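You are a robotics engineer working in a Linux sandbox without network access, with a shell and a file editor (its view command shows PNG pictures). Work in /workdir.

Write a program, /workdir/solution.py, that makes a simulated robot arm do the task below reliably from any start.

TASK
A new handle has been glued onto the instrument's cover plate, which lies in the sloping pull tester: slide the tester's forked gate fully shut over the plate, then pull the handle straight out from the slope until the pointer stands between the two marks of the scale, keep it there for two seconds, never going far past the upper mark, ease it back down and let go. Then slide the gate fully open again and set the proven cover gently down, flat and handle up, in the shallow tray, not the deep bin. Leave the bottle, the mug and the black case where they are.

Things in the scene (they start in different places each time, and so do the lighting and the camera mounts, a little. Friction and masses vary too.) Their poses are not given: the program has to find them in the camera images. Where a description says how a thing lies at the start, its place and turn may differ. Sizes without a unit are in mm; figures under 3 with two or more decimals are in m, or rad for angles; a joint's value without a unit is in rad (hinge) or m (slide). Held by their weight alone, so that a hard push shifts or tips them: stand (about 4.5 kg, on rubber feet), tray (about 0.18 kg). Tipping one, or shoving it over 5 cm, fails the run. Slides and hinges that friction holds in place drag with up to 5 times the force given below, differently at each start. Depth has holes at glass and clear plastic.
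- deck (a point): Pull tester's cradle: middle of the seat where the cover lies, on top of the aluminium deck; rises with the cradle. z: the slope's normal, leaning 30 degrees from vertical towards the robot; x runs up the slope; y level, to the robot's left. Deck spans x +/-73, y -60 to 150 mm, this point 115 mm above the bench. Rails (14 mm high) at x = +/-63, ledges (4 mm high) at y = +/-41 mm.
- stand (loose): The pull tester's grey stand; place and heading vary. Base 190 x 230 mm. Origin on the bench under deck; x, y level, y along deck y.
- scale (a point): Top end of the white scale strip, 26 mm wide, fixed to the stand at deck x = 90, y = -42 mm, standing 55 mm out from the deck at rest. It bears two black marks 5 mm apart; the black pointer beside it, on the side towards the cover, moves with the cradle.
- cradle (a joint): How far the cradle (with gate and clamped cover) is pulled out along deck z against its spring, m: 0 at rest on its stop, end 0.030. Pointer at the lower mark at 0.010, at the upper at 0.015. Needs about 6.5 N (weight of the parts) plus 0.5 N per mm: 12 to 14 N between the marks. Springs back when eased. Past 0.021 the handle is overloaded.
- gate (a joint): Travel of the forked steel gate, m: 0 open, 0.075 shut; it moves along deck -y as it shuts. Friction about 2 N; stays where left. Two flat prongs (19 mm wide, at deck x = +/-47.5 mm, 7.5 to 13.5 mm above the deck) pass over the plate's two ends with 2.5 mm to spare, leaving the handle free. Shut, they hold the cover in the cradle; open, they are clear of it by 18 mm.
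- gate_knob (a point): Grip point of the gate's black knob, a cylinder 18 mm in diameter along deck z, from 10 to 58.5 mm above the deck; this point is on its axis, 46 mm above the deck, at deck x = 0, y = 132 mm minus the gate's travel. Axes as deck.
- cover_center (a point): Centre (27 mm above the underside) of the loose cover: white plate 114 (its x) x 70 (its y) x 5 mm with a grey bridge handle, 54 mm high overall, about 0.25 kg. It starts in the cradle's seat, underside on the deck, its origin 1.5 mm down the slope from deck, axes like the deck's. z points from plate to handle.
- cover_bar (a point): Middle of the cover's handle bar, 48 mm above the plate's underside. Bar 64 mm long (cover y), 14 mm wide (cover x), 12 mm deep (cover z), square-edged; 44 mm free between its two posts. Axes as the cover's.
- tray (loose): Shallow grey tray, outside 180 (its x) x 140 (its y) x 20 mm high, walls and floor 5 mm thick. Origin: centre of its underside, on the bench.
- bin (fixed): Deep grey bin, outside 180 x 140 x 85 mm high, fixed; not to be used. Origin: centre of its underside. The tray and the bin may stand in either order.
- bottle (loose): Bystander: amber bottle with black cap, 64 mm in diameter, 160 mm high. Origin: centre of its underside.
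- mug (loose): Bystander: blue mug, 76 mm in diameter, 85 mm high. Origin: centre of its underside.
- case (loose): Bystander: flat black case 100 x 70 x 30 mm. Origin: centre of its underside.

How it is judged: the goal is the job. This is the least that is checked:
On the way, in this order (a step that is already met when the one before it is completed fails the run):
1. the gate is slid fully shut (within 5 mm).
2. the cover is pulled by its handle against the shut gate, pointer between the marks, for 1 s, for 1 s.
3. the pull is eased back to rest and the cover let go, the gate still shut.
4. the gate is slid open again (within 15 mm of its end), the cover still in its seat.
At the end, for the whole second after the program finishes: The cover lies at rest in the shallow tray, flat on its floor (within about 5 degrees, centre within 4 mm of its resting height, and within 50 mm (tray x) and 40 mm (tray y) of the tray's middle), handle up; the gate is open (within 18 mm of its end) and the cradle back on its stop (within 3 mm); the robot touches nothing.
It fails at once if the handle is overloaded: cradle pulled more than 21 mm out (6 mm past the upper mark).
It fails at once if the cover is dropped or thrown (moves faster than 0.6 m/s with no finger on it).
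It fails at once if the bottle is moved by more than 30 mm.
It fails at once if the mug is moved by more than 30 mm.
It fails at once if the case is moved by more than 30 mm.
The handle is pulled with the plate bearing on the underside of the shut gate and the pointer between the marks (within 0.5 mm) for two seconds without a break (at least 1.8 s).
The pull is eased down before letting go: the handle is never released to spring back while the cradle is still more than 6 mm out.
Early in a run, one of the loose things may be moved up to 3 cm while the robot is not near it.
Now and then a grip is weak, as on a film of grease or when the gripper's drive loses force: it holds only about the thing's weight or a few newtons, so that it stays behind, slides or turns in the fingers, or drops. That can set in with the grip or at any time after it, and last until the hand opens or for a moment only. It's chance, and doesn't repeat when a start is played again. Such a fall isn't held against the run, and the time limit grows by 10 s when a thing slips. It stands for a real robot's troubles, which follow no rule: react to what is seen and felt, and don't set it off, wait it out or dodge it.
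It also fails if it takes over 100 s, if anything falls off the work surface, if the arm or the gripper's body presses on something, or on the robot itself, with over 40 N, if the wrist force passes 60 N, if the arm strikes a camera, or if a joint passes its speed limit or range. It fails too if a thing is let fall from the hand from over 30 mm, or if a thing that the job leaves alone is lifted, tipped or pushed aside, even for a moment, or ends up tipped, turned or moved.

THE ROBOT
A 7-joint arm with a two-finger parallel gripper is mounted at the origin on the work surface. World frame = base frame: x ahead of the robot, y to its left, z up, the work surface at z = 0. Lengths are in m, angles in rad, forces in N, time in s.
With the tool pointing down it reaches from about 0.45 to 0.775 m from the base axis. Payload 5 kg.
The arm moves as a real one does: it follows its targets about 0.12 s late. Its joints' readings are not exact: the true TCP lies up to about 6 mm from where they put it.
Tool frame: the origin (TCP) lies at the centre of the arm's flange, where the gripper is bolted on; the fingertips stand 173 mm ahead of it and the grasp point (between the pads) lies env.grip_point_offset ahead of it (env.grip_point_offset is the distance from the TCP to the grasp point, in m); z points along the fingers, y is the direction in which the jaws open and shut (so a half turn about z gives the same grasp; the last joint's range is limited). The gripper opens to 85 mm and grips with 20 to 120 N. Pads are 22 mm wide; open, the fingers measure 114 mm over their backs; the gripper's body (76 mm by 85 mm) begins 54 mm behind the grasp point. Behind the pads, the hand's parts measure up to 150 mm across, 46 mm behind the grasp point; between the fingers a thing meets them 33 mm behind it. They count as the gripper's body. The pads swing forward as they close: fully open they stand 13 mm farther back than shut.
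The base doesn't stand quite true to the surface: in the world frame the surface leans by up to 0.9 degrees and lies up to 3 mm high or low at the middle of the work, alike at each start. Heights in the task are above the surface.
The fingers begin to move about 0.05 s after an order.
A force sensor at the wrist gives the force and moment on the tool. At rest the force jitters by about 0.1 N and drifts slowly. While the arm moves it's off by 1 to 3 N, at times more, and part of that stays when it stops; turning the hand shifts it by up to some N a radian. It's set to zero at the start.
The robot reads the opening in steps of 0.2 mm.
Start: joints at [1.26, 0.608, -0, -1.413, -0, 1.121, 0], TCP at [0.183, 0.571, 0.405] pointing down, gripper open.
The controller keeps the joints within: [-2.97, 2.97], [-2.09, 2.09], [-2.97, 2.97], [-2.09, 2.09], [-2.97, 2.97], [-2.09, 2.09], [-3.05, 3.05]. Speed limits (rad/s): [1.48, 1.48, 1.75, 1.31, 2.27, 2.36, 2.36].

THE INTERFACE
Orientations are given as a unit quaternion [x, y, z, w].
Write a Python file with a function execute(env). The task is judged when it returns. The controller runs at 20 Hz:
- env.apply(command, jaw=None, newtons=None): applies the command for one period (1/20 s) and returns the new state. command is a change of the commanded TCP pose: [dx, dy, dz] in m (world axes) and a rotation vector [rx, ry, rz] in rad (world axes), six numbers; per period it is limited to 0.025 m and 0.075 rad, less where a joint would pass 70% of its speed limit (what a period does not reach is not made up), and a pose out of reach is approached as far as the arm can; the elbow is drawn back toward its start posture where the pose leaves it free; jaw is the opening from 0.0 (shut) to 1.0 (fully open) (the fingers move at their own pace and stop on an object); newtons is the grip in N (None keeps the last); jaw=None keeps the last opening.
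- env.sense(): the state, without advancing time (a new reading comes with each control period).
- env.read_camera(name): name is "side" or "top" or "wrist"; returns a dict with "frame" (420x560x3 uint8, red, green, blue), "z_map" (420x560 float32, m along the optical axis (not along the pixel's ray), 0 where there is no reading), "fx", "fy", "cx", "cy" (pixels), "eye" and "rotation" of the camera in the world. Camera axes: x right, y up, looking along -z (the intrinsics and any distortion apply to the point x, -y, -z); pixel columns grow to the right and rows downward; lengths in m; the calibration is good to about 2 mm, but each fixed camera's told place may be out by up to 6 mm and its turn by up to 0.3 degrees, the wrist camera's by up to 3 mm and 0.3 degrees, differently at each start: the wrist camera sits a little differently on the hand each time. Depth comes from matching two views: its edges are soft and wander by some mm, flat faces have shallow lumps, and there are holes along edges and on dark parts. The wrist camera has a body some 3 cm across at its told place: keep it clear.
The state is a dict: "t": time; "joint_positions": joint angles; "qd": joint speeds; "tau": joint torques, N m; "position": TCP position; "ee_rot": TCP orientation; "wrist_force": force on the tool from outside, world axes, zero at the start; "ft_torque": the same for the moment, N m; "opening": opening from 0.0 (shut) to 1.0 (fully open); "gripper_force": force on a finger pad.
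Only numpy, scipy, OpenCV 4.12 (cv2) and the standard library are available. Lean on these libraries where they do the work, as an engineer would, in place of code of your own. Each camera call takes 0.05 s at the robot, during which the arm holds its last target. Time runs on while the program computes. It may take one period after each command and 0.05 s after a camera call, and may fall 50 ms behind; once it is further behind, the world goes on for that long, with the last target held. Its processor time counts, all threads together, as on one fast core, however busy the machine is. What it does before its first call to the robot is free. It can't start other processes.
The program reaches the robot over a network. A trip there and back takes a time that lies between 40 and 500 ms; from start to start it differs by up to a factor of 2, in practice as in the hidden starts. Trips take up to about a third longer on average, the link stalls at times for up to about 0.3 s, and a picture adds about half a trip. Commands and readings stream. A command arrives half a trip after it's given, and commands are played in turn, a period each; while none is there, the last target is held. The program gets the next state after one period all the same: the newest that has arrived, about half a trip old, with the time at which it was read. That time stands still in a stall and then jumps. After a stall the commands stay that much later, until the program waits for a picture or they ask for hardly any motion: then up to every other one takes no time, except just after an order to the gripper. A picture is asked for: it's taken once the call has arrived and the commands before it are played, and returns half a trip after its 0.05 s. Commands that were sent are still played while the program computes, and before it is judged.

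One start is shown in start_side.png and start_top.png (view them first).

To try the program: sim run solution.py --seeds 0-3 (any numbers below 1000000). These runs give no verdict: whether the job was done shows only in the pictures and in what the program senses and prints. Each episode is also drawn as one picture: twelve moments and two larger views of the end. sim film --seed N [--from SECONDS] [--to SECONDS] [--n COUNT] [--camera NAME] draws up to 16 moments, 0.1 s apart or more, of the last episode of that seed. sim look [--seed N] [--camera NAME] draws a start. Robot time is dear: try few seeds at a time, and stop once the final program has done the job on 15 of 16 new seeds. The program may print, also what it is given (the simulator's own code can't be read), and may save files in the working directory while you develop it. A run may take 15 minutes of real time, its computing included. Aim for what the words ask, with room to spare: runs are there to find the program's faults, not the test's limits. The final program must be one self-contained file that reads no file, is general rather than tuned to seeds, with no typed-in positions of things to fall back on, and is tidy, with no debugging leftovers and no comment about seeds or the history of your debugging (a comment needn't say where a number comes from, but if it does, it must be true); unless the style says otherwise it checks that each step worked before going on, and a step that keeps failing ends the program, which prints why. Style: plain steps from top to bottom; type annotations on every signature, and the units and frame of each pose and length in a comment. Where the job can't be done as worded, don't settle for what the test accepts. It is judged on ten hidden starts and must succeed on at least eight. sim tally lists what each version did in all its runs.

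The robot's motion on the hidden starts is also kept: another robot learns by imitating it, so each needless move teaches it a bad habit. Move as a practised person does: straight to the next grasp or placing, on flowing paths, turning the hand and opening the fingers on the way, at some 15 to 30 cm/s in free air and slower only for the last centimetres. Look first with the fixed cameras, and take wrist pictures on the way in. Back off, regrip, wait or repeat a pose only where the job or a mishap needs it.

View /workdir/start_side.png

View /workdir/start_top.png

```bash
cd /workdir; ls -la; sim --help; sim run --help; sim look --help; sim film --help; python3 -V; nproc; python3 -c "import matplotlib"
```

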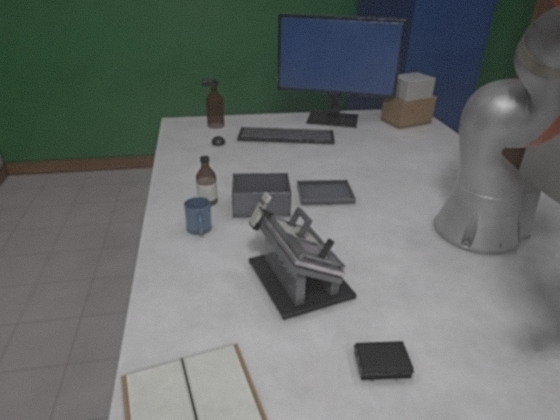

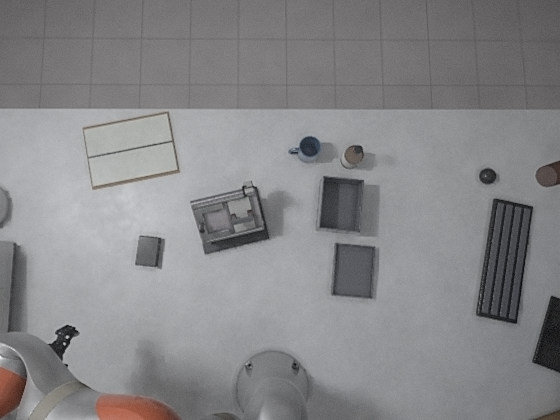

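```text
total 588
drwxr-xr-x  3 agent agent   4096 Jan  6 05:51 .
drwxr-xr-x 23 root  root    4096 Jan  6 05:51 ..
drwxr-xr-x  2 agent agent   4096 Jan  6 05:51 pics
-rw-r--r--  1 agent agent 285743 Jan  1  1970 start_side.png
-rw-r--r--  1 agent agent 299859 Jan  1  1970 start_top.png
usage: sim [-h] {run,look,film,tally} ...

positional arguments:
  {run,look,film,tally}

options:
  -h, --help            show this help message and exit
usage: sim run [-h] [--seeds SEEDS] [--film] program

positional arguments:
  program

options:
  -h, --help     show this help message and exit
  --seeds SEEDS
  --film
usage: sim look [-h] [--seed SEED] [--camera CAMERA]

options:
  -h, --help       show this help message and exit
  --seed SEED
  --camera CAMERA
usage: sim film [-h] [--seed SEED] [--from START] [--to STOP] [--n N]
                [--camera CAMERA]

options:
  -h, --help       show this help message and exit
  --seed SEED
  --from START
  --to STOP
  --n N
  --camera CAMERA
Python 3.13.15
4
Traceback (most recent call last):
  File "<string>", line 1, in <module>
    import matplotlib
ModuleNotFoundError: No module named 'matplotlib'
```

```bash
cd /workdir; mkdir -p data; cat > grab.py <<'E'
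import numpy as np, pickle, time
def execute(env):
    s=env.sense(); print(s, env.grip_point_offset, [a for a in dir(env) if not a.startswith('_')])
    d={}
    for n in ("top","side","wrist"):
        d[n]=env.read_camera(n); print(n,{k:v for k,v in d[n].items() if k not in('frame','z_map')}, env.sense()['t'])
    d['s']=s
    import os
    pickle.dump(d,open(f'data/start_{time.time():.3f}.pkl','wb'))
E
sim run grab.py --seeds 0-5; ls data pics
```

```text
seed 0: ran (1.82 s)
  peaks (forces smoothed over 0.04 s; joint_speed as a share of its limit): {'wrist_N': 0.03, 'joint_speed': 0.0}
  printed:
    {'t': 0.0, 'joint_positions': array([ 1.25999783e+00,  6.07799012e-01,  4.02810697e-06, -1.41319882e+00,
           -1.34956727e-07,  1.12059401e+00,  4.09330233e-06]), 'qd': array([-0.00290181, -0.00137141, -0.00234504, -0.00019654,  0.00143932,
            0.00442595,  0.00041031]), 'tau': array([-4.27426836e-01, -5.82302562e+01, -7.02568531e-01,  2.38179814e+01,
           -6.78116184e-01,  3.70030549e-02,  6.56576227e-02]), 'position': array([0.18348653, 0.57124479, 0.40472211]), 'ee_rot': array([ 8.08028361e-01,  5.89143588e-01, -3.14939323e-07, -1.11858930e-06]), 'wrist_force': array([0., 0., 0.]), 'ft_torque': array([-0.00397688, -0.00257239, -0.00598186]), 'gripper_force': 0.0, 'opening': 1.0000936768149882} 0.1547 ['PlanningError', 'apply', 'grip_point_offset', 'read_camera', 'sense']
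    top {'fx': 417.60210855776796, 'fy': 417.60210855776796, 'cx': 279.75982141899306, 'cy': 207.14743289937275, 'eye': array([ 0.44949953, -0.01885053,  1.47100204]), 'rotation': array([-0.03749479,  0.03718925,  0.70872118, -0.70350934])} 0.1333
    side {'fx': 435.9029323809849, 'fy': 435.9029323809849, 'cx': 281.2138490572826, 'cy': 207.15280682478075, 'eye': array([0.76315549, 0.96985757, 0.68861788]), 'rotation': array([0.0502904 , 0.50587855, 0.85894437, 0.06141943])} 0.2667
    wrist {'fx': 298.9381064910279, 'fy': 298.9381064910279, 'cx': 276.52854111568223, 'cy': 211.9311060604433, 'eye': array([0.18739961, 0.638843  , 0.37440613]), 'rotation': array([-0.12956162,  0.02029717, -0.15278819,  0.97951905])} 0.4833
seed 1: ran (1.98 s)
  peaks (forces smoothed over 0.04 s; joint_speed as a share of its limit): {'wrist_N': 0.03, 'joint_speed': 0.0}
  printed:
    {'t': 0.0, 'joint_positions': array([ 1.26000044e+00,  6.07801400e-01,  3.94839477e-07, -1.41320141e+00,
            6.00997395e-07,  1.12060090e+00, -1.05618564e-06]), 'qd': array([-0.00248695, -0.0003178 ,  0.00306771,  0.0022578 ,  0.00179544,
            0.00227247,  0.00122311]), 'tau': array([ -0.41784083, -58.15892716,  -0.66827807,  23.90289058,
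            -0.6145772 ,   0.06439839,   0.0645408 ]), 'position': array([0.18348611, 0.57124331, 0.40471975]), 'ee_rot': array([ 8.08027050e-01,  5.89145387e-01, -4.69535812e-06,  2.94909340e-06]), 'wrist_force': array([0., 0., 0.]), 'ft_torque': array([ 0.00590296, -0.01350569,  0.0039958 ]), 'gripper_force': 0.0, 'opening': 1.0000936768149882} 0.1547 ['PlanningError', 'apply', 'grip_point_offset', 'read_camera', 'sense']
    top {'fx': 417.60210855776796, 'fy': 417.60210855776796, 'cx': 279.75982141899306, 'cy': 207.14743289937275, 'eye': array([ 0.43211516, -0.00832582,  1.4921858 ]), 'rotation': array([-0.04179047,  0.03839512,  0.71314081, -0.69871995])} 0.1667
    side {'fx': 435.9029323809849, 'fy': 435.9029323809849, 'cx': 281.2138490572826, 'cy': 207.15280682478075, 'eye': array([0.76280533, 0.98415379, 0.7030709 ]), 'rotation': array([0.04003962, 0.50302374, 0.85944566, 0.0819579 ])} 0.3833
    wrist {'fx': 298.9381064910279, 'fy': 298.9381064910279, 'cx': 276.52854111568223, 'cy': 211.9311060604433, 'eye': array([0.18740082, 0.6388424 , 0.37440285]), 'rotation': array([-0.12956166,  0.02029725, -0.15278809,  0.97951906])} 0.6167
seed 2: ran (1.89 s)
  peaks (forces smoothed over 0.04 s; joint_speed as a share of its limit): {'wrist_N': 0.03, 'joint_speed': 0.0}
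  printed:
    {'t': 0.0, 'joint_positions': array([ 1.26000394e+00,  6.07801489e-01,  2.07043772e-06, -1.41319906e+00,
           -2.23346370e-06,  1.12060299e+00,  6.80064687e-07]), 'qd': array([ 0.00170378,  0.00081415,  0.00170475, -0.00226484,  0.00144522,
            0.00082487,  0.00034613]), 'tau': array([-4.28713639e-01, -5.82243991e+01, -7.74884924e-01,  2.38172033e+01,
           -6.58574840e-01,  4.18440535e-02, -1.14959828e-02]), 'position': array([0.1834838 , 0.57124452, 0.40472054]), 'ee_rot': array([ 8.08025760e-01,  5.89147156e-01, -4.15636298e-06,  3.54319839e-06]), 'wrist_force': array([0., 0., 0.]), 'ft_torque': array([ 0.00148664,  0.00775589, -0.00422415]), 'gripper_force': 0.0, 'opening': 1.0000936768149882} 0.1547 ['PlanningError', 'apply', 'grip_point_offset', 'read_camera', 'sense']
    top {'fx': 417.60210855776796, 'fy': 417.60210855776796, 'cx': 279.75982141899306, 'cy': 207.14743289937275, 'eye': array([0.44357506, 0.0086175 , 1.49746768]), 'rotation': array([ 0.03200764, -0.04583813, -0.70040275,  0.7115549 ])} 0.2333
    side {'fx': 435.9029323809849, 'fy': 435.9029323809849, 'cx': 281.2138490572826, 'cy': 207.15280682478075, 'eye': array([0.75920417, 0.98803572, 0.7248575 ]), 'rotation': array([0.04008337, 0.49768914, 0.86435661, 0.0598873 ])} 0.3833
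    wrist {'fx': 298.9381064910279, 'fy': 298.9381064910279, 'cx': 276.52854111568223, 'cy': 211.9311060604433, 'eye': array([0.18740498, 0.63884581, 0.3743997 ]), 'rotation': array([-0.12956154,  0.02029729, -0.15278815,  0.97951907])} 0.5583
seed 3: ran (1.92 s)
  peaks (forces smoothed over 0.04 s; joint_speed as a share of its limit): {'wrist_N': 0.03, 'joint_speed': 0.0}
  printed:
    {'t': 0.0, 'joint_positions': array([ 1.26000142e+00,  6.07801020e-01, -5.31681118e-07, -1.41319936e+00,
            4.10740184e-06,  1.12059953e+00,  1.50157750e-06]), 'qd': array([ 2.22874457e-04,  1.37407476e-03, -5.55313064e-04, -1.60428044e-03,
            7.07209310e-05, -1.60722977e-03, -2.38404271e-05]), 'tau': array([ -0.3562961 , -58.19393915,  -0.73764483,  23.75206192,
            -0.66042926,   0.0832452 ,   0.07942747]), 'position': array([0.18348581, 0.57124422, 0.40472071]), 'ee_rot': array([ 8.08028188e-01,  5.89143825e-01, -3.93156322e-06,  7.66070810e-07]), 'wrist_force': array([0., 0., 0.]), 'ft_torque': array([-0.00392867, -0.00546157, -0.00835169]), 'gripper_force': 0.0, 'opening': 1.0000936768149882} 0.1547 ['PlanningError', 'apply', 'grip_point_offset', 'read_camera', 'sense']
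    top {'fx': 417.60210855776796, 'fy': 417.60210855776796, 'cx': 279.75982141899306, 'cy': 207.14743289937275, 'eye': array([ 0.45660969, -0.00818269,  1.4982649 ]), 'rotation': array([ 0.0330169 , -0.02633227, -0.69832301,  0.71453584])} 0.15
    side {'fx': 435.9029323809849, 'fy': 435.9029323809849, 'cx': 281.2138490572826, 'cy': 207.15280682478075, 'eye': array([0.74270643, 0.99371015, 0.68948525]), 'rotation': array([0.0458957 , 0.51726058, 0.85226567, 0.06307375])} 0.375
    wrist {'fx': 298.9381064910279, 'fy': 298.9381064910279, 'cx': 276.52854111568223, 'cy': 211.9311060604433, 'eye': array([0.18740118, 0.63884367, 0.37440401]), 'rotation': array([-0.12956161,  0.02029727, -0.15278814,  0.97951906])} 0.575
seed 4: ran (1.87 s)
  peaks (forces smoothed over 0.04 s; joint_speed as a share of its limit): {'wrist_N': 0.03, 'joint_speed': 0.0}
  printed:
    {'t': 0.0, 'joint_positions': array([ 1.26000105e+00,  6.07801509e-01,  1.33475655e-06, -1.41319727e+00,
            1.14445362e-06,  1.12059935e+00, -4.15198549e-06]), 'qd': array([-8.85031473e-04, -1.45629704e-03, -1.29790216e-03,  4.72562935e-04,
            1.15881657e-03, -4.49323395e-04, -3.11962924e-05]), 'tau': array([-4.03115984e-01, -5.82821260e+01, -7.63710769e-01,  2.38302843e+01,
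           -6.92877717e-01,  1.35747248e-01, -2.87754274e-02]), 'position': array([0.18348572, 0.57124495, 0.40472117]), 'ee_rot': array([ 8.08025800e-01,  5.89147102e-01, -2.74164182e-06,  8.89691414e-07]), 'wrist_force': array([0., 0., 0.]), 'ft_torque': array([ 0.01551256, -0.01114177,  0.01665872]), 'gripper_force': 0.0, 'opening': 1.0000936768149882} 0.1547 ['PlanningError', 'apply', 'grip_point_offset', 'read_camera', 'sense']
    top {'fx': 417.60210855776796, 'fy': 417.60210855776796, 'cx': 279.75982141899306, 'cy': 207.14743289937275, 'eye': array([ 0.43319065, -0.02143635,  1.49553884]), 'rotation': array([ 0.04627581, -0.0356445 , -0.70197927,  0.70979795])} 0.1417
    side {'fx': 435.9029323809849, 'fy': 435.9029323809849, 'cx': 281.2138490572826, 'cy': 207.15280682478075, 'eye': array([0.77852186, 0.95697789, 0.71746191]), 'rotation': array([0.05609913, 0.49913151, 0.86060905, 0.08409927])} 0.325
    wrist {'fx': 298.9381064910279, 'fy': 298.9381064910279, 'cx': 276.52854111568223, 'cy': 211.9311060604433, 'eye': array([0.18740004, 0.63884109, 0.37440263]), 'rotation': array([-0.12956159,  0.02029719, -0.15278816,  0.97951906])} 0.5333
seed 5: ran (2.09 s)
  peaks (forces smoothed over 0.04 s; joint_speed as a share of its limit): {'wrist_N': 0.03, 'joint_speed': 0.0}
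  printed:
    {'t': 0.0, 'joint_positions': array([ 1.26000161e+00,  6.07798747e-01,  6.57332491e-07, -1.41320333e+00,
            1.63936435e-06,  1.12059608e+00, -4.94106084e-06]), 'qd': array([-0.00145629, -0.00271129,  0.00086729, -0.00024076,  0.00132126,
           -0.0034592 , -0.00167608]), 'tau': array([-3.73364831e-01, -5.82994506e+01, -6.98336598e-01,  2.37192296e+01,
           -7.05749207e-01,  2.41296087e-02,  9.47659146e-02]), 'position': array([0.18348518, 0.57124352, 0.40472065]), 'ee_rot': array([ 8.08025629e-01,  5.89147336e-01, -2.76943075e-06,  8.73602654e-07]), 'wrist_force': array([0., 0., 0.]), 'ft_torque': array([-0.00131099,  0.00350911,  0.00562513]), 'gripper_force': 0.0, 'opening': 1.0000936768149882} 0.1547 ['PlanningError', 'apply', 'grip_point_offset', 'read_camera', 'sense']
    top {'fx': 417.60210855776796, 'fy': 417.60210855776796, 'cx': 279.75982141899306, 'cy': 207.14743289937275, 'eye': array([0.44201688, 0.00353756, 1.48321719]), 'rotation': array([-0.03140339,  0.04056236,  0.71161623, -0.70069313])} 0.1167
    side {'fx': 435.9029323809849, 'fy': 435.9029323809849, 'cx': 281.2138490572826, 'cy': 207.15280682478075, 'eye': array([0.74586208, 0.98083036, 0.70860614]), 'rotation': array([0.03615205, 0.50925521, 0.85632093, 0.07788858])} 0.5167
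    wrist {'fx': 298.9381064910279, 'fy': 298.9381064910279, 'cx': 276.52854111568223, 'cy': 211.9311060604433, 'eye': array([0.18740434, 0.63884621, 0.37440176]), 'rotation': array([-0.12956158,  0.02029717, -0.15278817,  0.97951906])} 0.725
6 run
data:
start_1799214753.042.pkl
start_1799214753.146.pkl
start_1799214753.259.pkl
start_1799214753.345.pkl
start_1799214760.825.pkl
start_1799214760.834.pkl

pics:
```

```bash
cd /workdir; cat > util.py <<'E'
import numpy as np, pickle, glob, cv2
from scipy.spatial.transform import Rotation as Rot
def cloud(c):
    z=c['z_map'].astype(float); v,u=np.mgrid[:420,:560]
    p=np.stack([(u-c['cx'])/c['fx']*z,-(v-c['cy'])/c['fy']*z,-z],-1)
    return p@Rot.from_quat(c['rotation']).as_matrix().T+c['eye'], z>0
def hm(c,lo=-.01,hi=.2):
    P,ok=cloud(c); im=cv2.applyColorMap(np.clip((P[...,2]-lo)/(hi-lo)*255,0,255).astype('uint8'),cv2.COLORMAP_TURBO); im[~ok]=0; return im
E
python3 - <<'E'
from util import *
fs=sorted(glob.glob('data/start*'))
rows=[]
for f in fs:
    d=pickle.load(open(f,'rb'))
    c=d['top']; a=c['frame'][90:350,110:450,::-1]; b=hm(c)[90:350,110:450]
    rows.append(cv2.resize(np.hstack([a,b]),None,fx=1.4,fy=1.4))
cv2.imwrite('pics/a.png',np.vstack([np.hstack(rows[i:i+2]) for i in (0,2,4)]))
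rows=[]
for f in fs:
    d=pickle.load(open(f,'rb'))
    c=d['side']; a=c['frame'][120:400,110:450,::-1]; b=hm(c)[120:400,110:450]
    rows.append(cv2.resize(np.hstack([a,b]),None,fx=1.4,fy=1.4))
cv2.imwrite('pics/b.png',np.vstack([np.hstack(rows[i:i+2]) for i in (0,2,4)]))
c=d['wrist'];cv2.imwrite('pics/c.png',np.hstack([c['frame'][...,::-1],hm(c)]))
s=d['s'];R=Rot.from_quat(s['ee_rot']);print(R.as_matrix());print(R.inv().apply(c['eye']-s['position']),(R.inv()*Rot.from_quat(c['rotation'])).as_matrix())
E
```

View /workdir/pics/a.png

View /workdir/pics/b.png

View /workdir/pics/c.png

```text
[[ 3.05811386e-01  9.52092116e-01 -3.38231641e-06]
 [ 9.52092116e-01 -3.05811386e-01 -4.66824790e-06]
 [-5.47895288e-06 -1.79267343e-06 -1.00000000e+00]]
[ 0.06555496 -0.01694482  0.03031821] [[ 1.29591375e-03  9.65604208e-01  2.60013142e-01]
 [ 9.99999146e-01 -1.29559990e-03 -1.72590984e-04]
 [ 1.70218421e-04  2.60013143e-01 -9.65605062e-01]]
```

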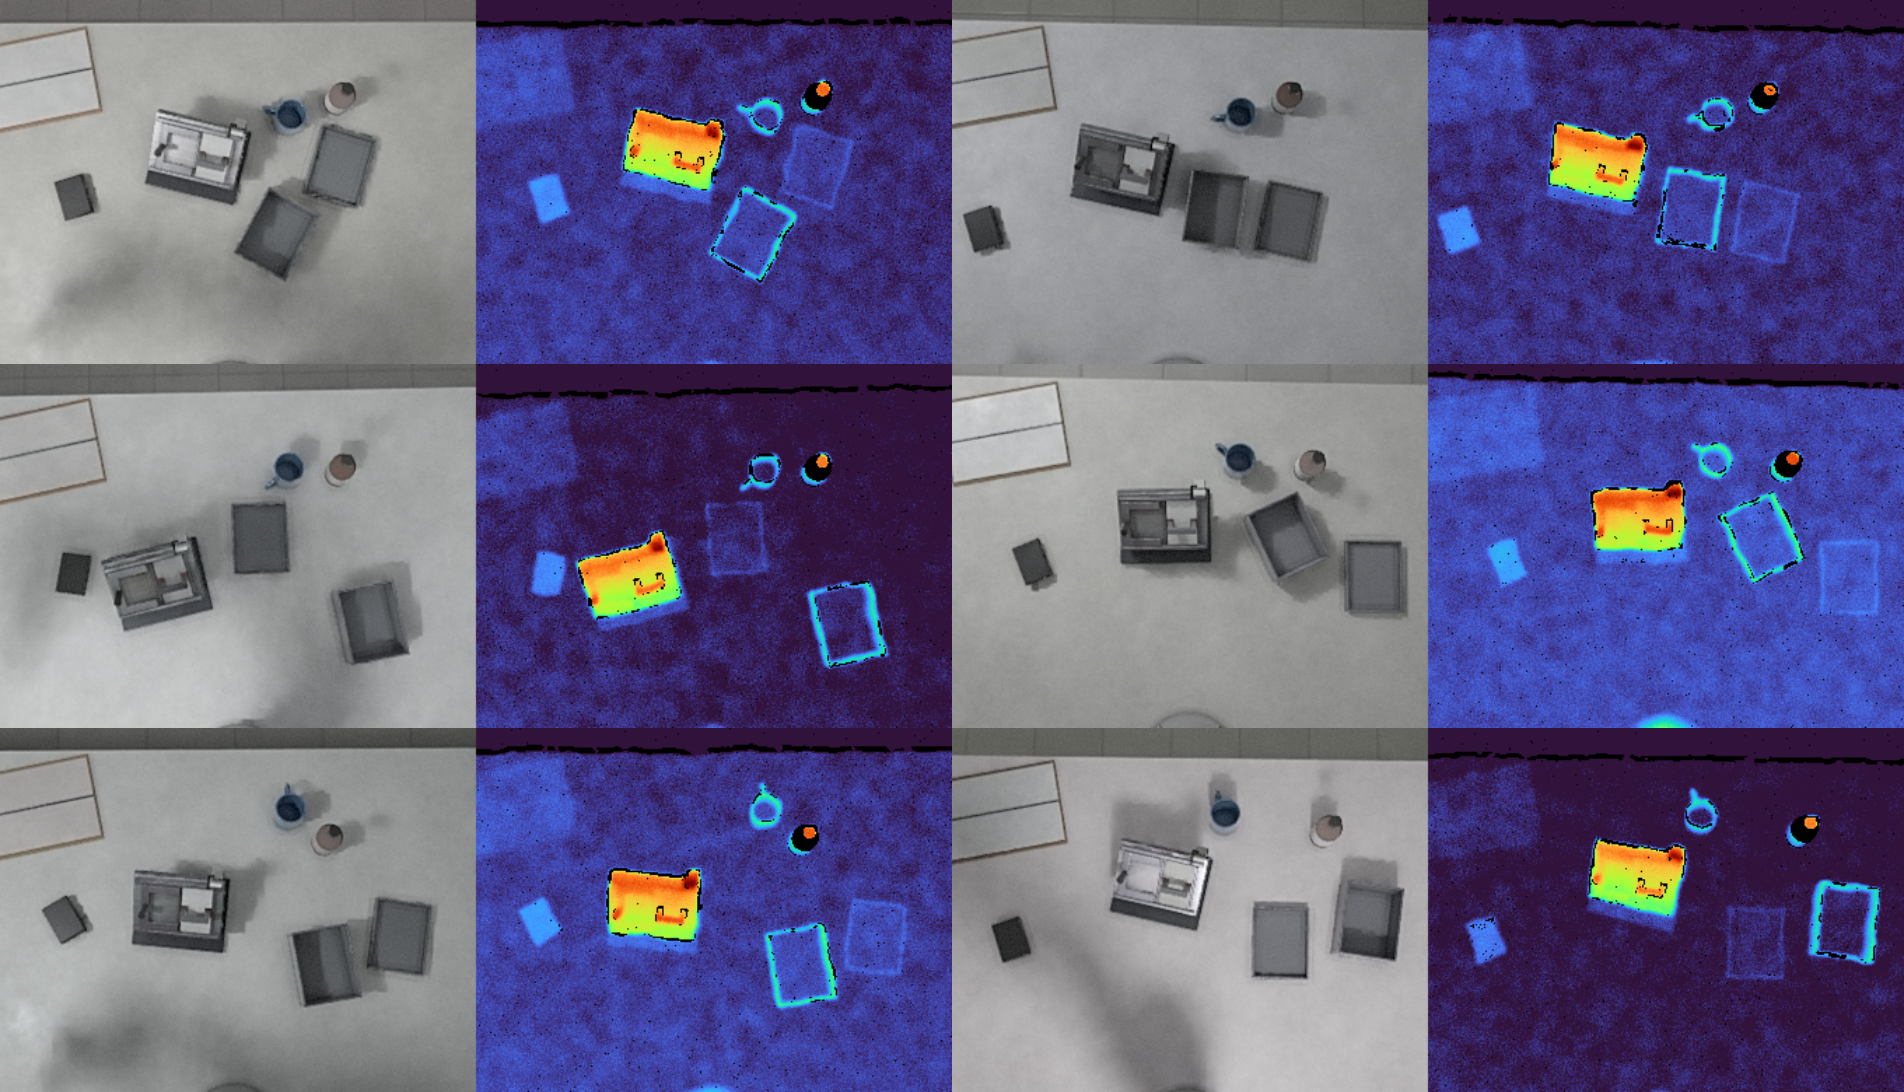

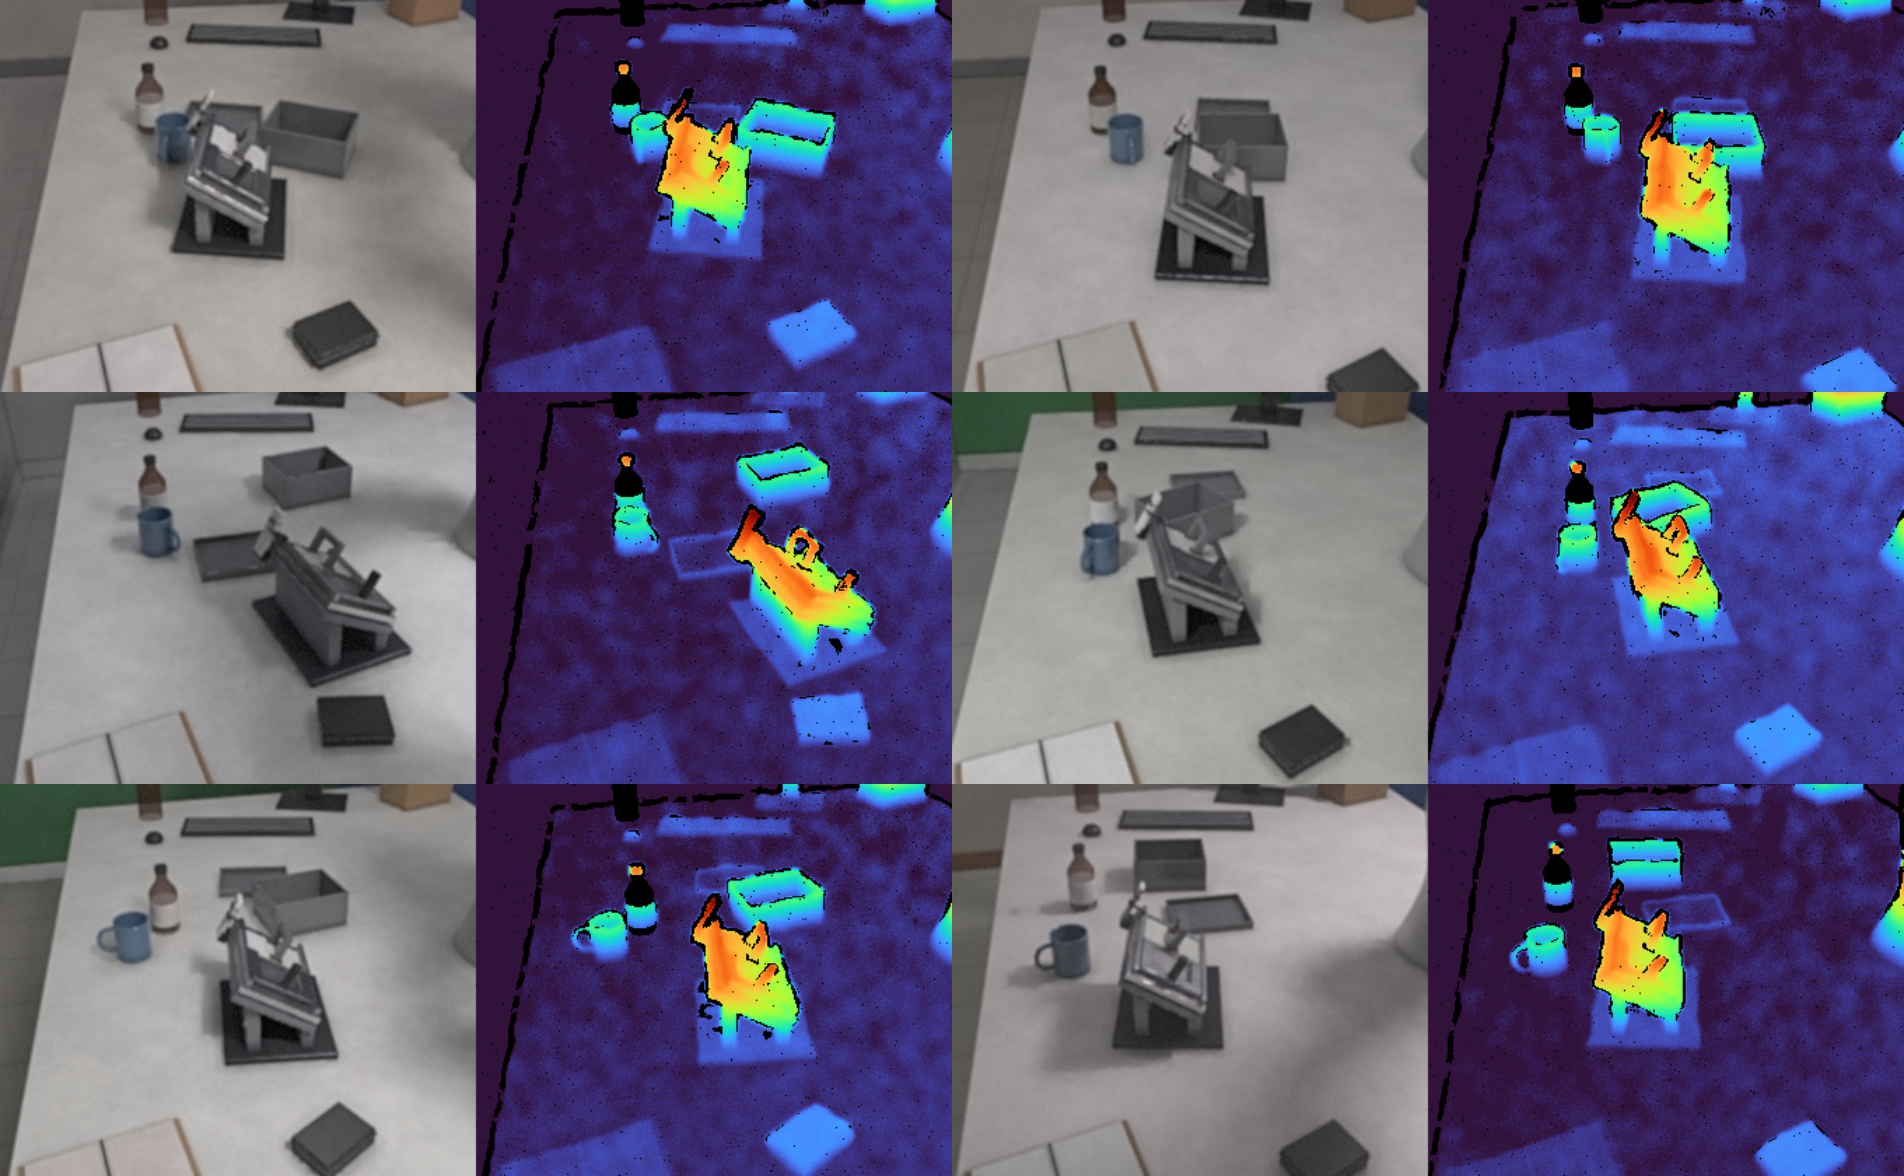

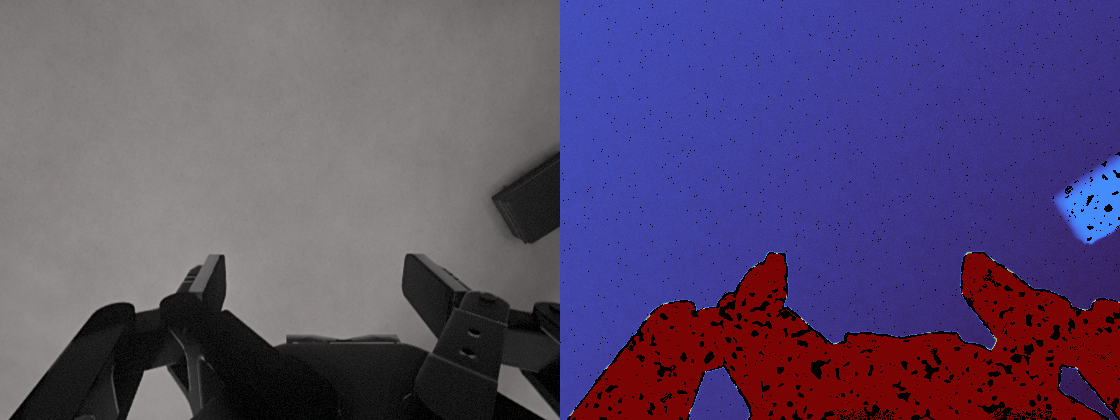

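```bash
cd /workdir; cat > coarse.py <<'E'
import numpy as np, cv2
from scipy.spatial.transform import Rotation as Rot
def cloud(c):
    z=c['z_map'].astype(float); v,u=np.mgrid[:420,:560]
    p=np.stack([(u-c['cx'])/c['fx']*z,-(v-c['cy'])/c['fy']*z,-z],-1)
    return p@Rot.from_quat(c['rotation']).as_matrix().T+c['eye'], z>0
def coarse(c):
    P,ok=cloud(c)
    w=ok&(P[...,0]>.25)&(P[...,0]<.88)&(abs(P[...,1])<.6)
    Q=P[w&(abs(P[...,2])<.03)][::7]; A=np.c_[Q[:,:2],np.ones(len(Q))]; k=np.ones(len(Q),bool)
    for t in(.01,.006,.005,.005):
        co=np.linalg.lstsq(A[k],Q[k,2],rcond=None)[0]; k=abs(A@co-Q[:,2])<t
    H=P[...,2]-P[...,0]*co[0]-P[...,1]*co[1]-co[2]
    m=(w&(H>.06)&(H<.22)).astype('uint8'); m=cv2.morphologyEx(m,cv2.MORPH_CLOSE,np.ones((3,3)));m=cv2.morphologyEx(m,cv2.MORPH_OPEN,np.ones((11,11)))
    n,l,st,_=cv2.connectedComponentsWithStats(m); i=1+np.argmax(st[1:,4]); Q=P[(l==i)&ok&(H>.05)]
    (cx,cy),(a,b),ang=cv2.minAreaRect(Q[:,:2].astype('float32'))
    yaw=np.radians((ang+45)%90-45)
    R=Rot.from_euler('ZY',[yaw,-np.pi/6])
    p=np.array([cx,cy,.115+co@[cx,cy,1]])-R.apply([0,.045,0])
    return p,R,co,yaw,(a,b)
E
python3 - <<'E'
from util import *
from coarse import coarse
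for f in sorted(glob.glob('data/start*')):
    d=pickle.load(open(f,'rb')); p,R,co,yaw,ab=coarse(d['top']); print(p.round(3),co.round(4),np.degrees(yaw).round(1),ab)
    for q in ([0,0,.048],[0,.132,.046],[0,.06,.15]):
        w=p+R.apply(np.array(q)+[0,0,.1547+.126]); print('   ',np.linalg.norm(w-[0,0,.36]).round(3),end='')
    print()
q=d['s']['joint_positions']
print(np.hypot(*d['s']['position'][:2]), .42*np.sin(q[1])+.4*np.sin(q[1]-q[3]), .36+.42*np.cos(q[1])+.4*np.cos(q[1]-q[3])-d['s']['position'][2])
E
```

```text
[0.623 0.037 0.114] [-0.0027  0.0046  0.0008] -11.2 (0.2213028073310852, 0.15103623270988464)
    0.468    0.528    0.463
[0.592 0.108 0.114] [-0.0011  0.0022 -0.0012] -13.1 (0.22343091666698456, 0.1525019258260727)
    0.457    0.539    0.468
[0.482 0.16  0.11 ] [-0.0064  0.0087 -0.0038] 11.2 (0.15257498621940613, 0.2254977524280548)
    0.347    0.394    0.337
[0.595 0.028 0.121] [-0.0042 -0.0007  0.0085] 1.4 (0.1430363655090332, 0.21654006838798523)
    0.434    0.459    0.41
[0.553 0.088 0.118] [-0.0043  0.003   0.0048] -6.4 (0.21813391149044037, 0.14973820745944977)
    0.406    0.471    0.407
[0.63  0.031 0.105] [-0.0043  0.0027 -0.0074] -8.2 (0.22026237845420837, 0.15775072574615479)
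    0.472    0.522    0.458
0.599989836557604 0.5999905269065563 0.12599999999770561
```

```bash
cd /workdir; for s in $(seq 10 33); do sim look --seed $s --camera top; done | tail -3; ls pics | head -40
```

```text
picture: /workdir/pics/look_22.png
picture: /workdir/pics/look_23.png
picture: /workdir/pics/look_24.png
a.png
b.png
c.png
look_1.png
look_10.png
look_11.png
look_12.png
look_13.png
look_14.png
look_15.png
look_16.png
look_17.png
look_18.png
look_19.png
look_2.png
look_20.png
look_21.png
look_22.png
look_23.png
look_24.png
look_3.png
look_4.png
look_5.png
look_6.png
look_7.png
look_8.png
look_9.png
```

```bash
cd /workdir; python3 - <<'E'
import cv2,numpy as np
ims=[cv2.imread(f'pics/look_{i}.png') for i in range(1,25)]; print(ims[0].shape)
ims=[cv2.resize(i,(560,420))[90:390,110:450] for i in ims]
cv2.imwrite('pics/a.png',np.vstack([np.hstack(ims[i:i+6]) for i in range(0,24,6)]))
E
rm pics/look_*
```

View /workdir/pics/a.png

```text
(420, 560, 3)
```

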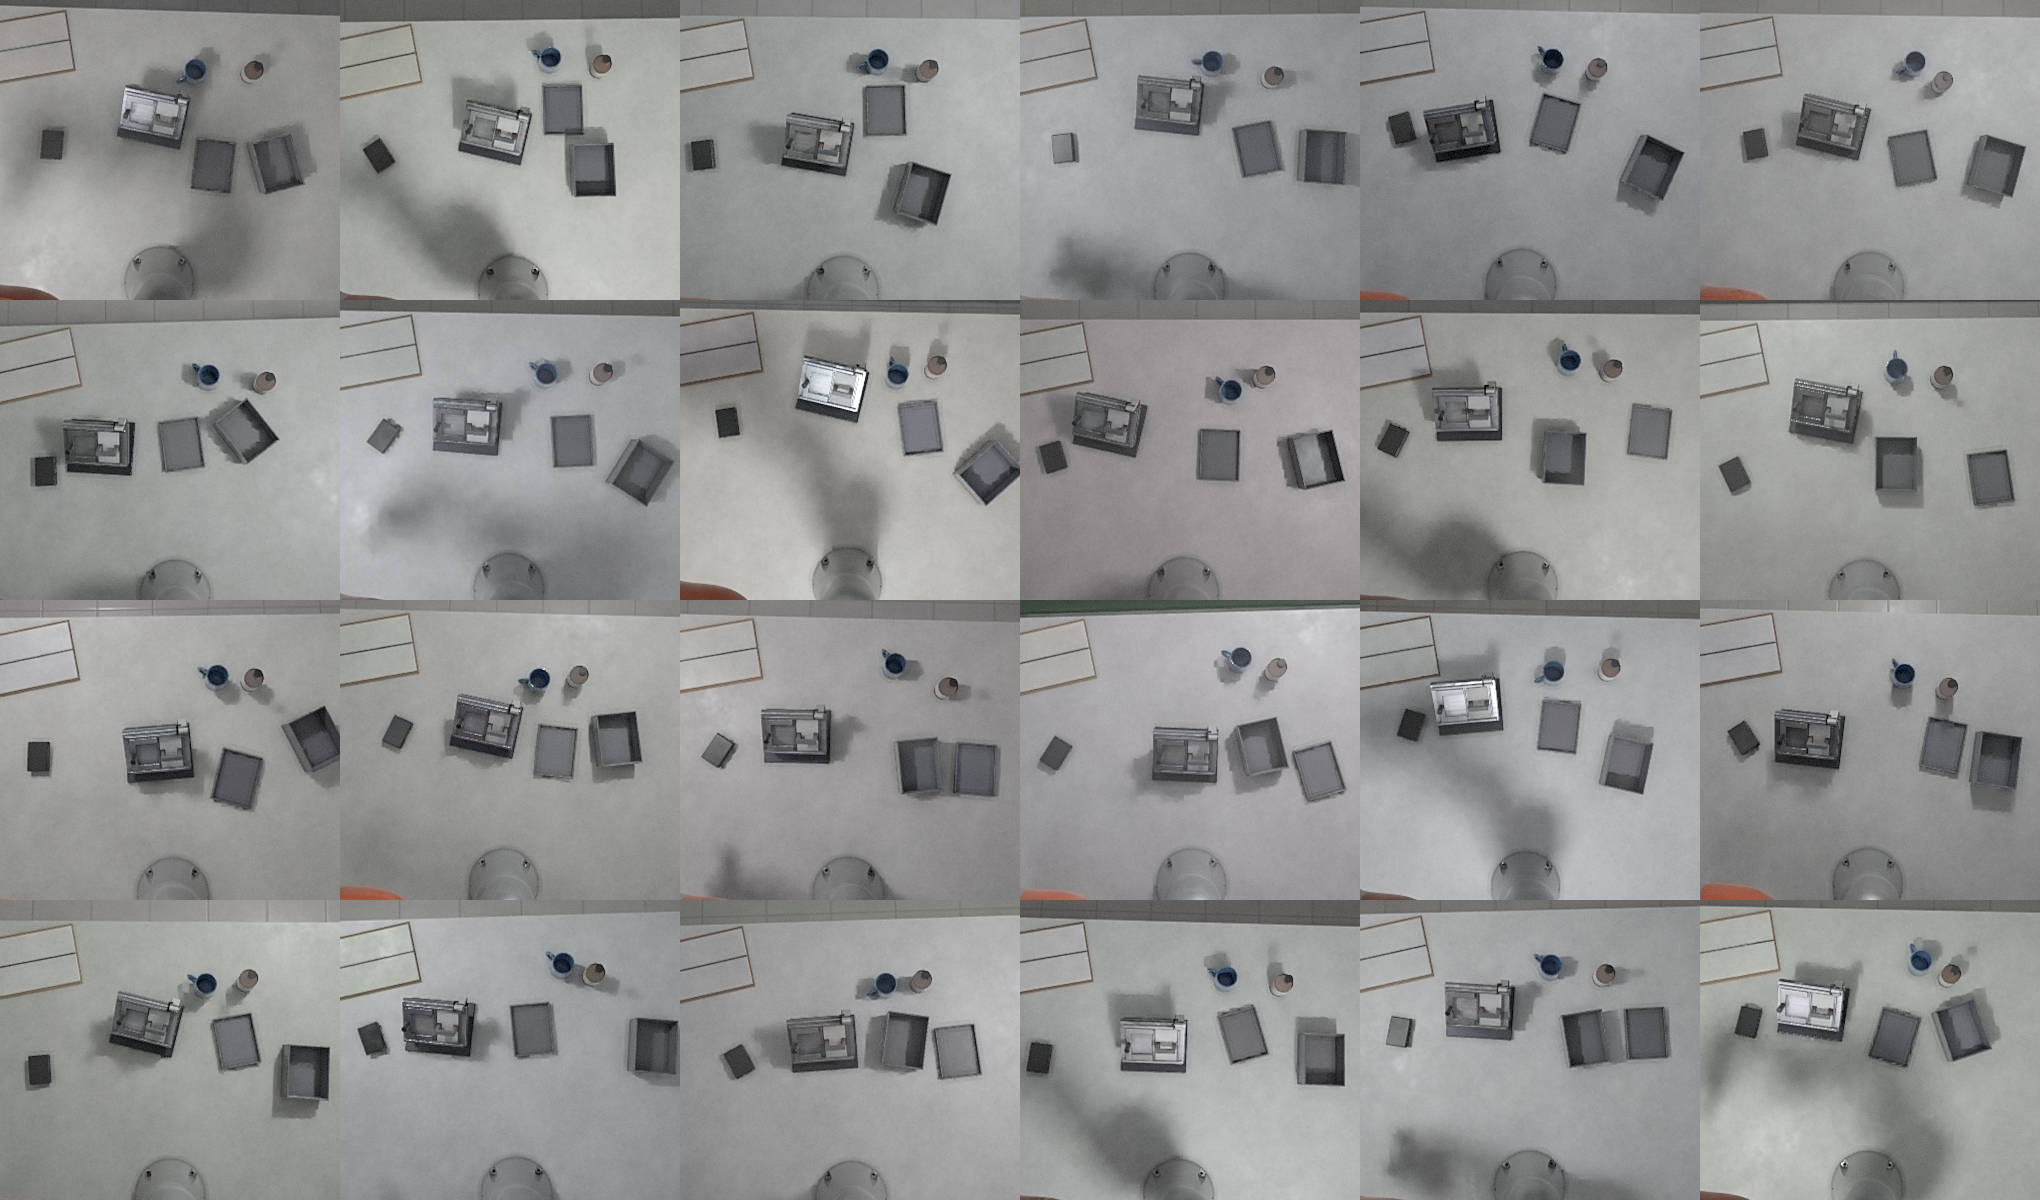

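```bash
cd /workdir; cat > grab.py <<'E'
import pickle, time
def execute(env):
    d={'top':env.read_camera('top')}
    pickle.dump(d,open(f'data/top_{time.time():.3f}.pkl','wb'))
    print(d['top']['eye'])
E
sim run grab.py --seeds 10-33 > grab.log; python3 - <<'E'
from util import *
from coarse import coarse
import re,os
txt=open('grab.log').read()
eyes={int(s):np.array(e.split(),float) for s,e in re.findall(r'seed (\d+):.*?\[(.*?)\]',txt,re.S)}
for f in sorted(glob.glob('data/top_*')):
    d=pickle.load(open(f,'rb')); s=min(eyes,key=lambda s:np.linalg.norm(eyes[s]-d['top']['eye'])); os.rename(f,f'data/t{s}.pkl')
for f in sorted(glob.glob('data/t*'))+sorted(glob.glob('data/start*')):
    d=pickle.load(open(f,'rb')); p,R,co,yaw,ab=coarse(d['top']); 
    out=[]
    for sg in(1,-1):
      for ph in range(0,70):
        a=np.radians(ph)*sg; b=np.array([0,np.sin(a),np.cos(a)])
        if min(np.linalg.norm(p+R.apply(np.array(q)+b*.287)-[0,0,.36]) for q in ([0,0,.048],[0,0,.075],[0,.057,.046],[0,.132,.046]))>.42: break
      out.append(ph)
    print(f,p.round(3),np.hypot(*p[:2]).round(3),np.degrees([np.arctan2(p[1],p[0]),yaw]).round(1),out)
E
```

```text
data/t10.pkl [ 0.581 -0.006  0.116] 0.581 [-0.6 -9.7] [8, 33]
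data/t11.pkl [0.546 0.016 0.114] 0.546 [  1.7 -13.3] [17, 56]
data/t12.pkl [0.511 0.052 0.113] 0.513 [ 5.8 -8.3] [27, 63]
data/t13.pkl [0.645 0.023 0.115] 0.645 [ 2.  -6.5] [0, 0]
data/t14.pkl [0.542 0.177 0.122] 0.57 [18.1  9.3] [13, 37]
data/t15.pkl [0.552 0.096 0.114] 0.56 [  9.9 -13.6] [5, 64]
data/t16.pkl [0.52  0.204 0.115] 0.559 [21.4 -4.6] [4, 68]
data/t17.pkl [0.558 0.12  0.117] 0.571 [12.1 -2.5] [8, 46]
data/t18.pkl [0.68  0.03  0.113] 0.681 [  2.5 -11.3] [0, 0]
data/t19.pkl [0.585 0.224 0.106] 0.626 [ 21.  -11.9] [0, 0]
data/t20.pkl [0.606 0.14  0.125] 0.622 [13.  -1.3] [0, 0]
data/t21.pkl [0.642 0.093 0.118] 0.649 [  8.2 -11.8] [0, 0]
data/t22.pkl [ 0.486 -0.     0.118] 0.486 [-0.   3.9] [56, 59]
data/t23.pkl [0.55  0.027 0.116] 0.551 [  2.8 -11.4] [16, 53]
data/t24.pkl [0.539 0.161 0.11 ] 0.562 [16.6  0.9] [11, 51]
data/t25.pkl [ 0.449 -0.037  0.107] 0.451 [-4.7 -3.6] [60, 69]
data/t26.pkl [0.638 0.175 0.115] 0.662 [15.3  6.2] [0, 0]
data/t27.pkl [0.508 0.167 0.113] 0.535 [18.2 -3.9] [14, 69]
data/t28.pkl [0.59  0.051 0.113] 0.592 [  4.9 -11.7] [0, 0]
data/t29.pkl [0.583 0.215 0.109] 0.621 [20.2 -6. ] [0, 0]
data/t30.pkl [0.538 0.039 0.106] 0.54 [4.1 4.3] [36, 44]
data/t31.pkl [0.529 0.059 0.112] 0.533 [ 6.4 -0.1] [30, 51]
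data/t32.pkl [0.612 0.126 0.121] 0.624 [11.7 -2.2] [0, 0]
data/t33.pkl [0.607 0.155 0.117] 0.627 [14.3 -5.8] [0, 0]
data/start_1799214753.042.pkl [0.623 0.037 0.114] 0.624 [  3.4 -11.2] [0, 0]
data/start_1799214753.146.pkl [0.592 0.108 0.114] 0.602 [ 10.4 -13.1] [0, 0]
data/start_1799214753.259.pkl [0.482 0.16  0.11 ] 0.508 [18.4 11.2] [36, 60]
data/start_1799214753.345.pkl [0.595 0.028 0.121] 0.596 [2.7 1.4] [0, 0]
data/start_1799214760.825.pkl [0.553 0.088 0.118] 0.56 [ 9.  -6.4] [12, 52]
data/start_1799214760.834.pkl [0.63  0.031 0.105] 0.631 [ 2.8 -8.2] [0, 0]
```

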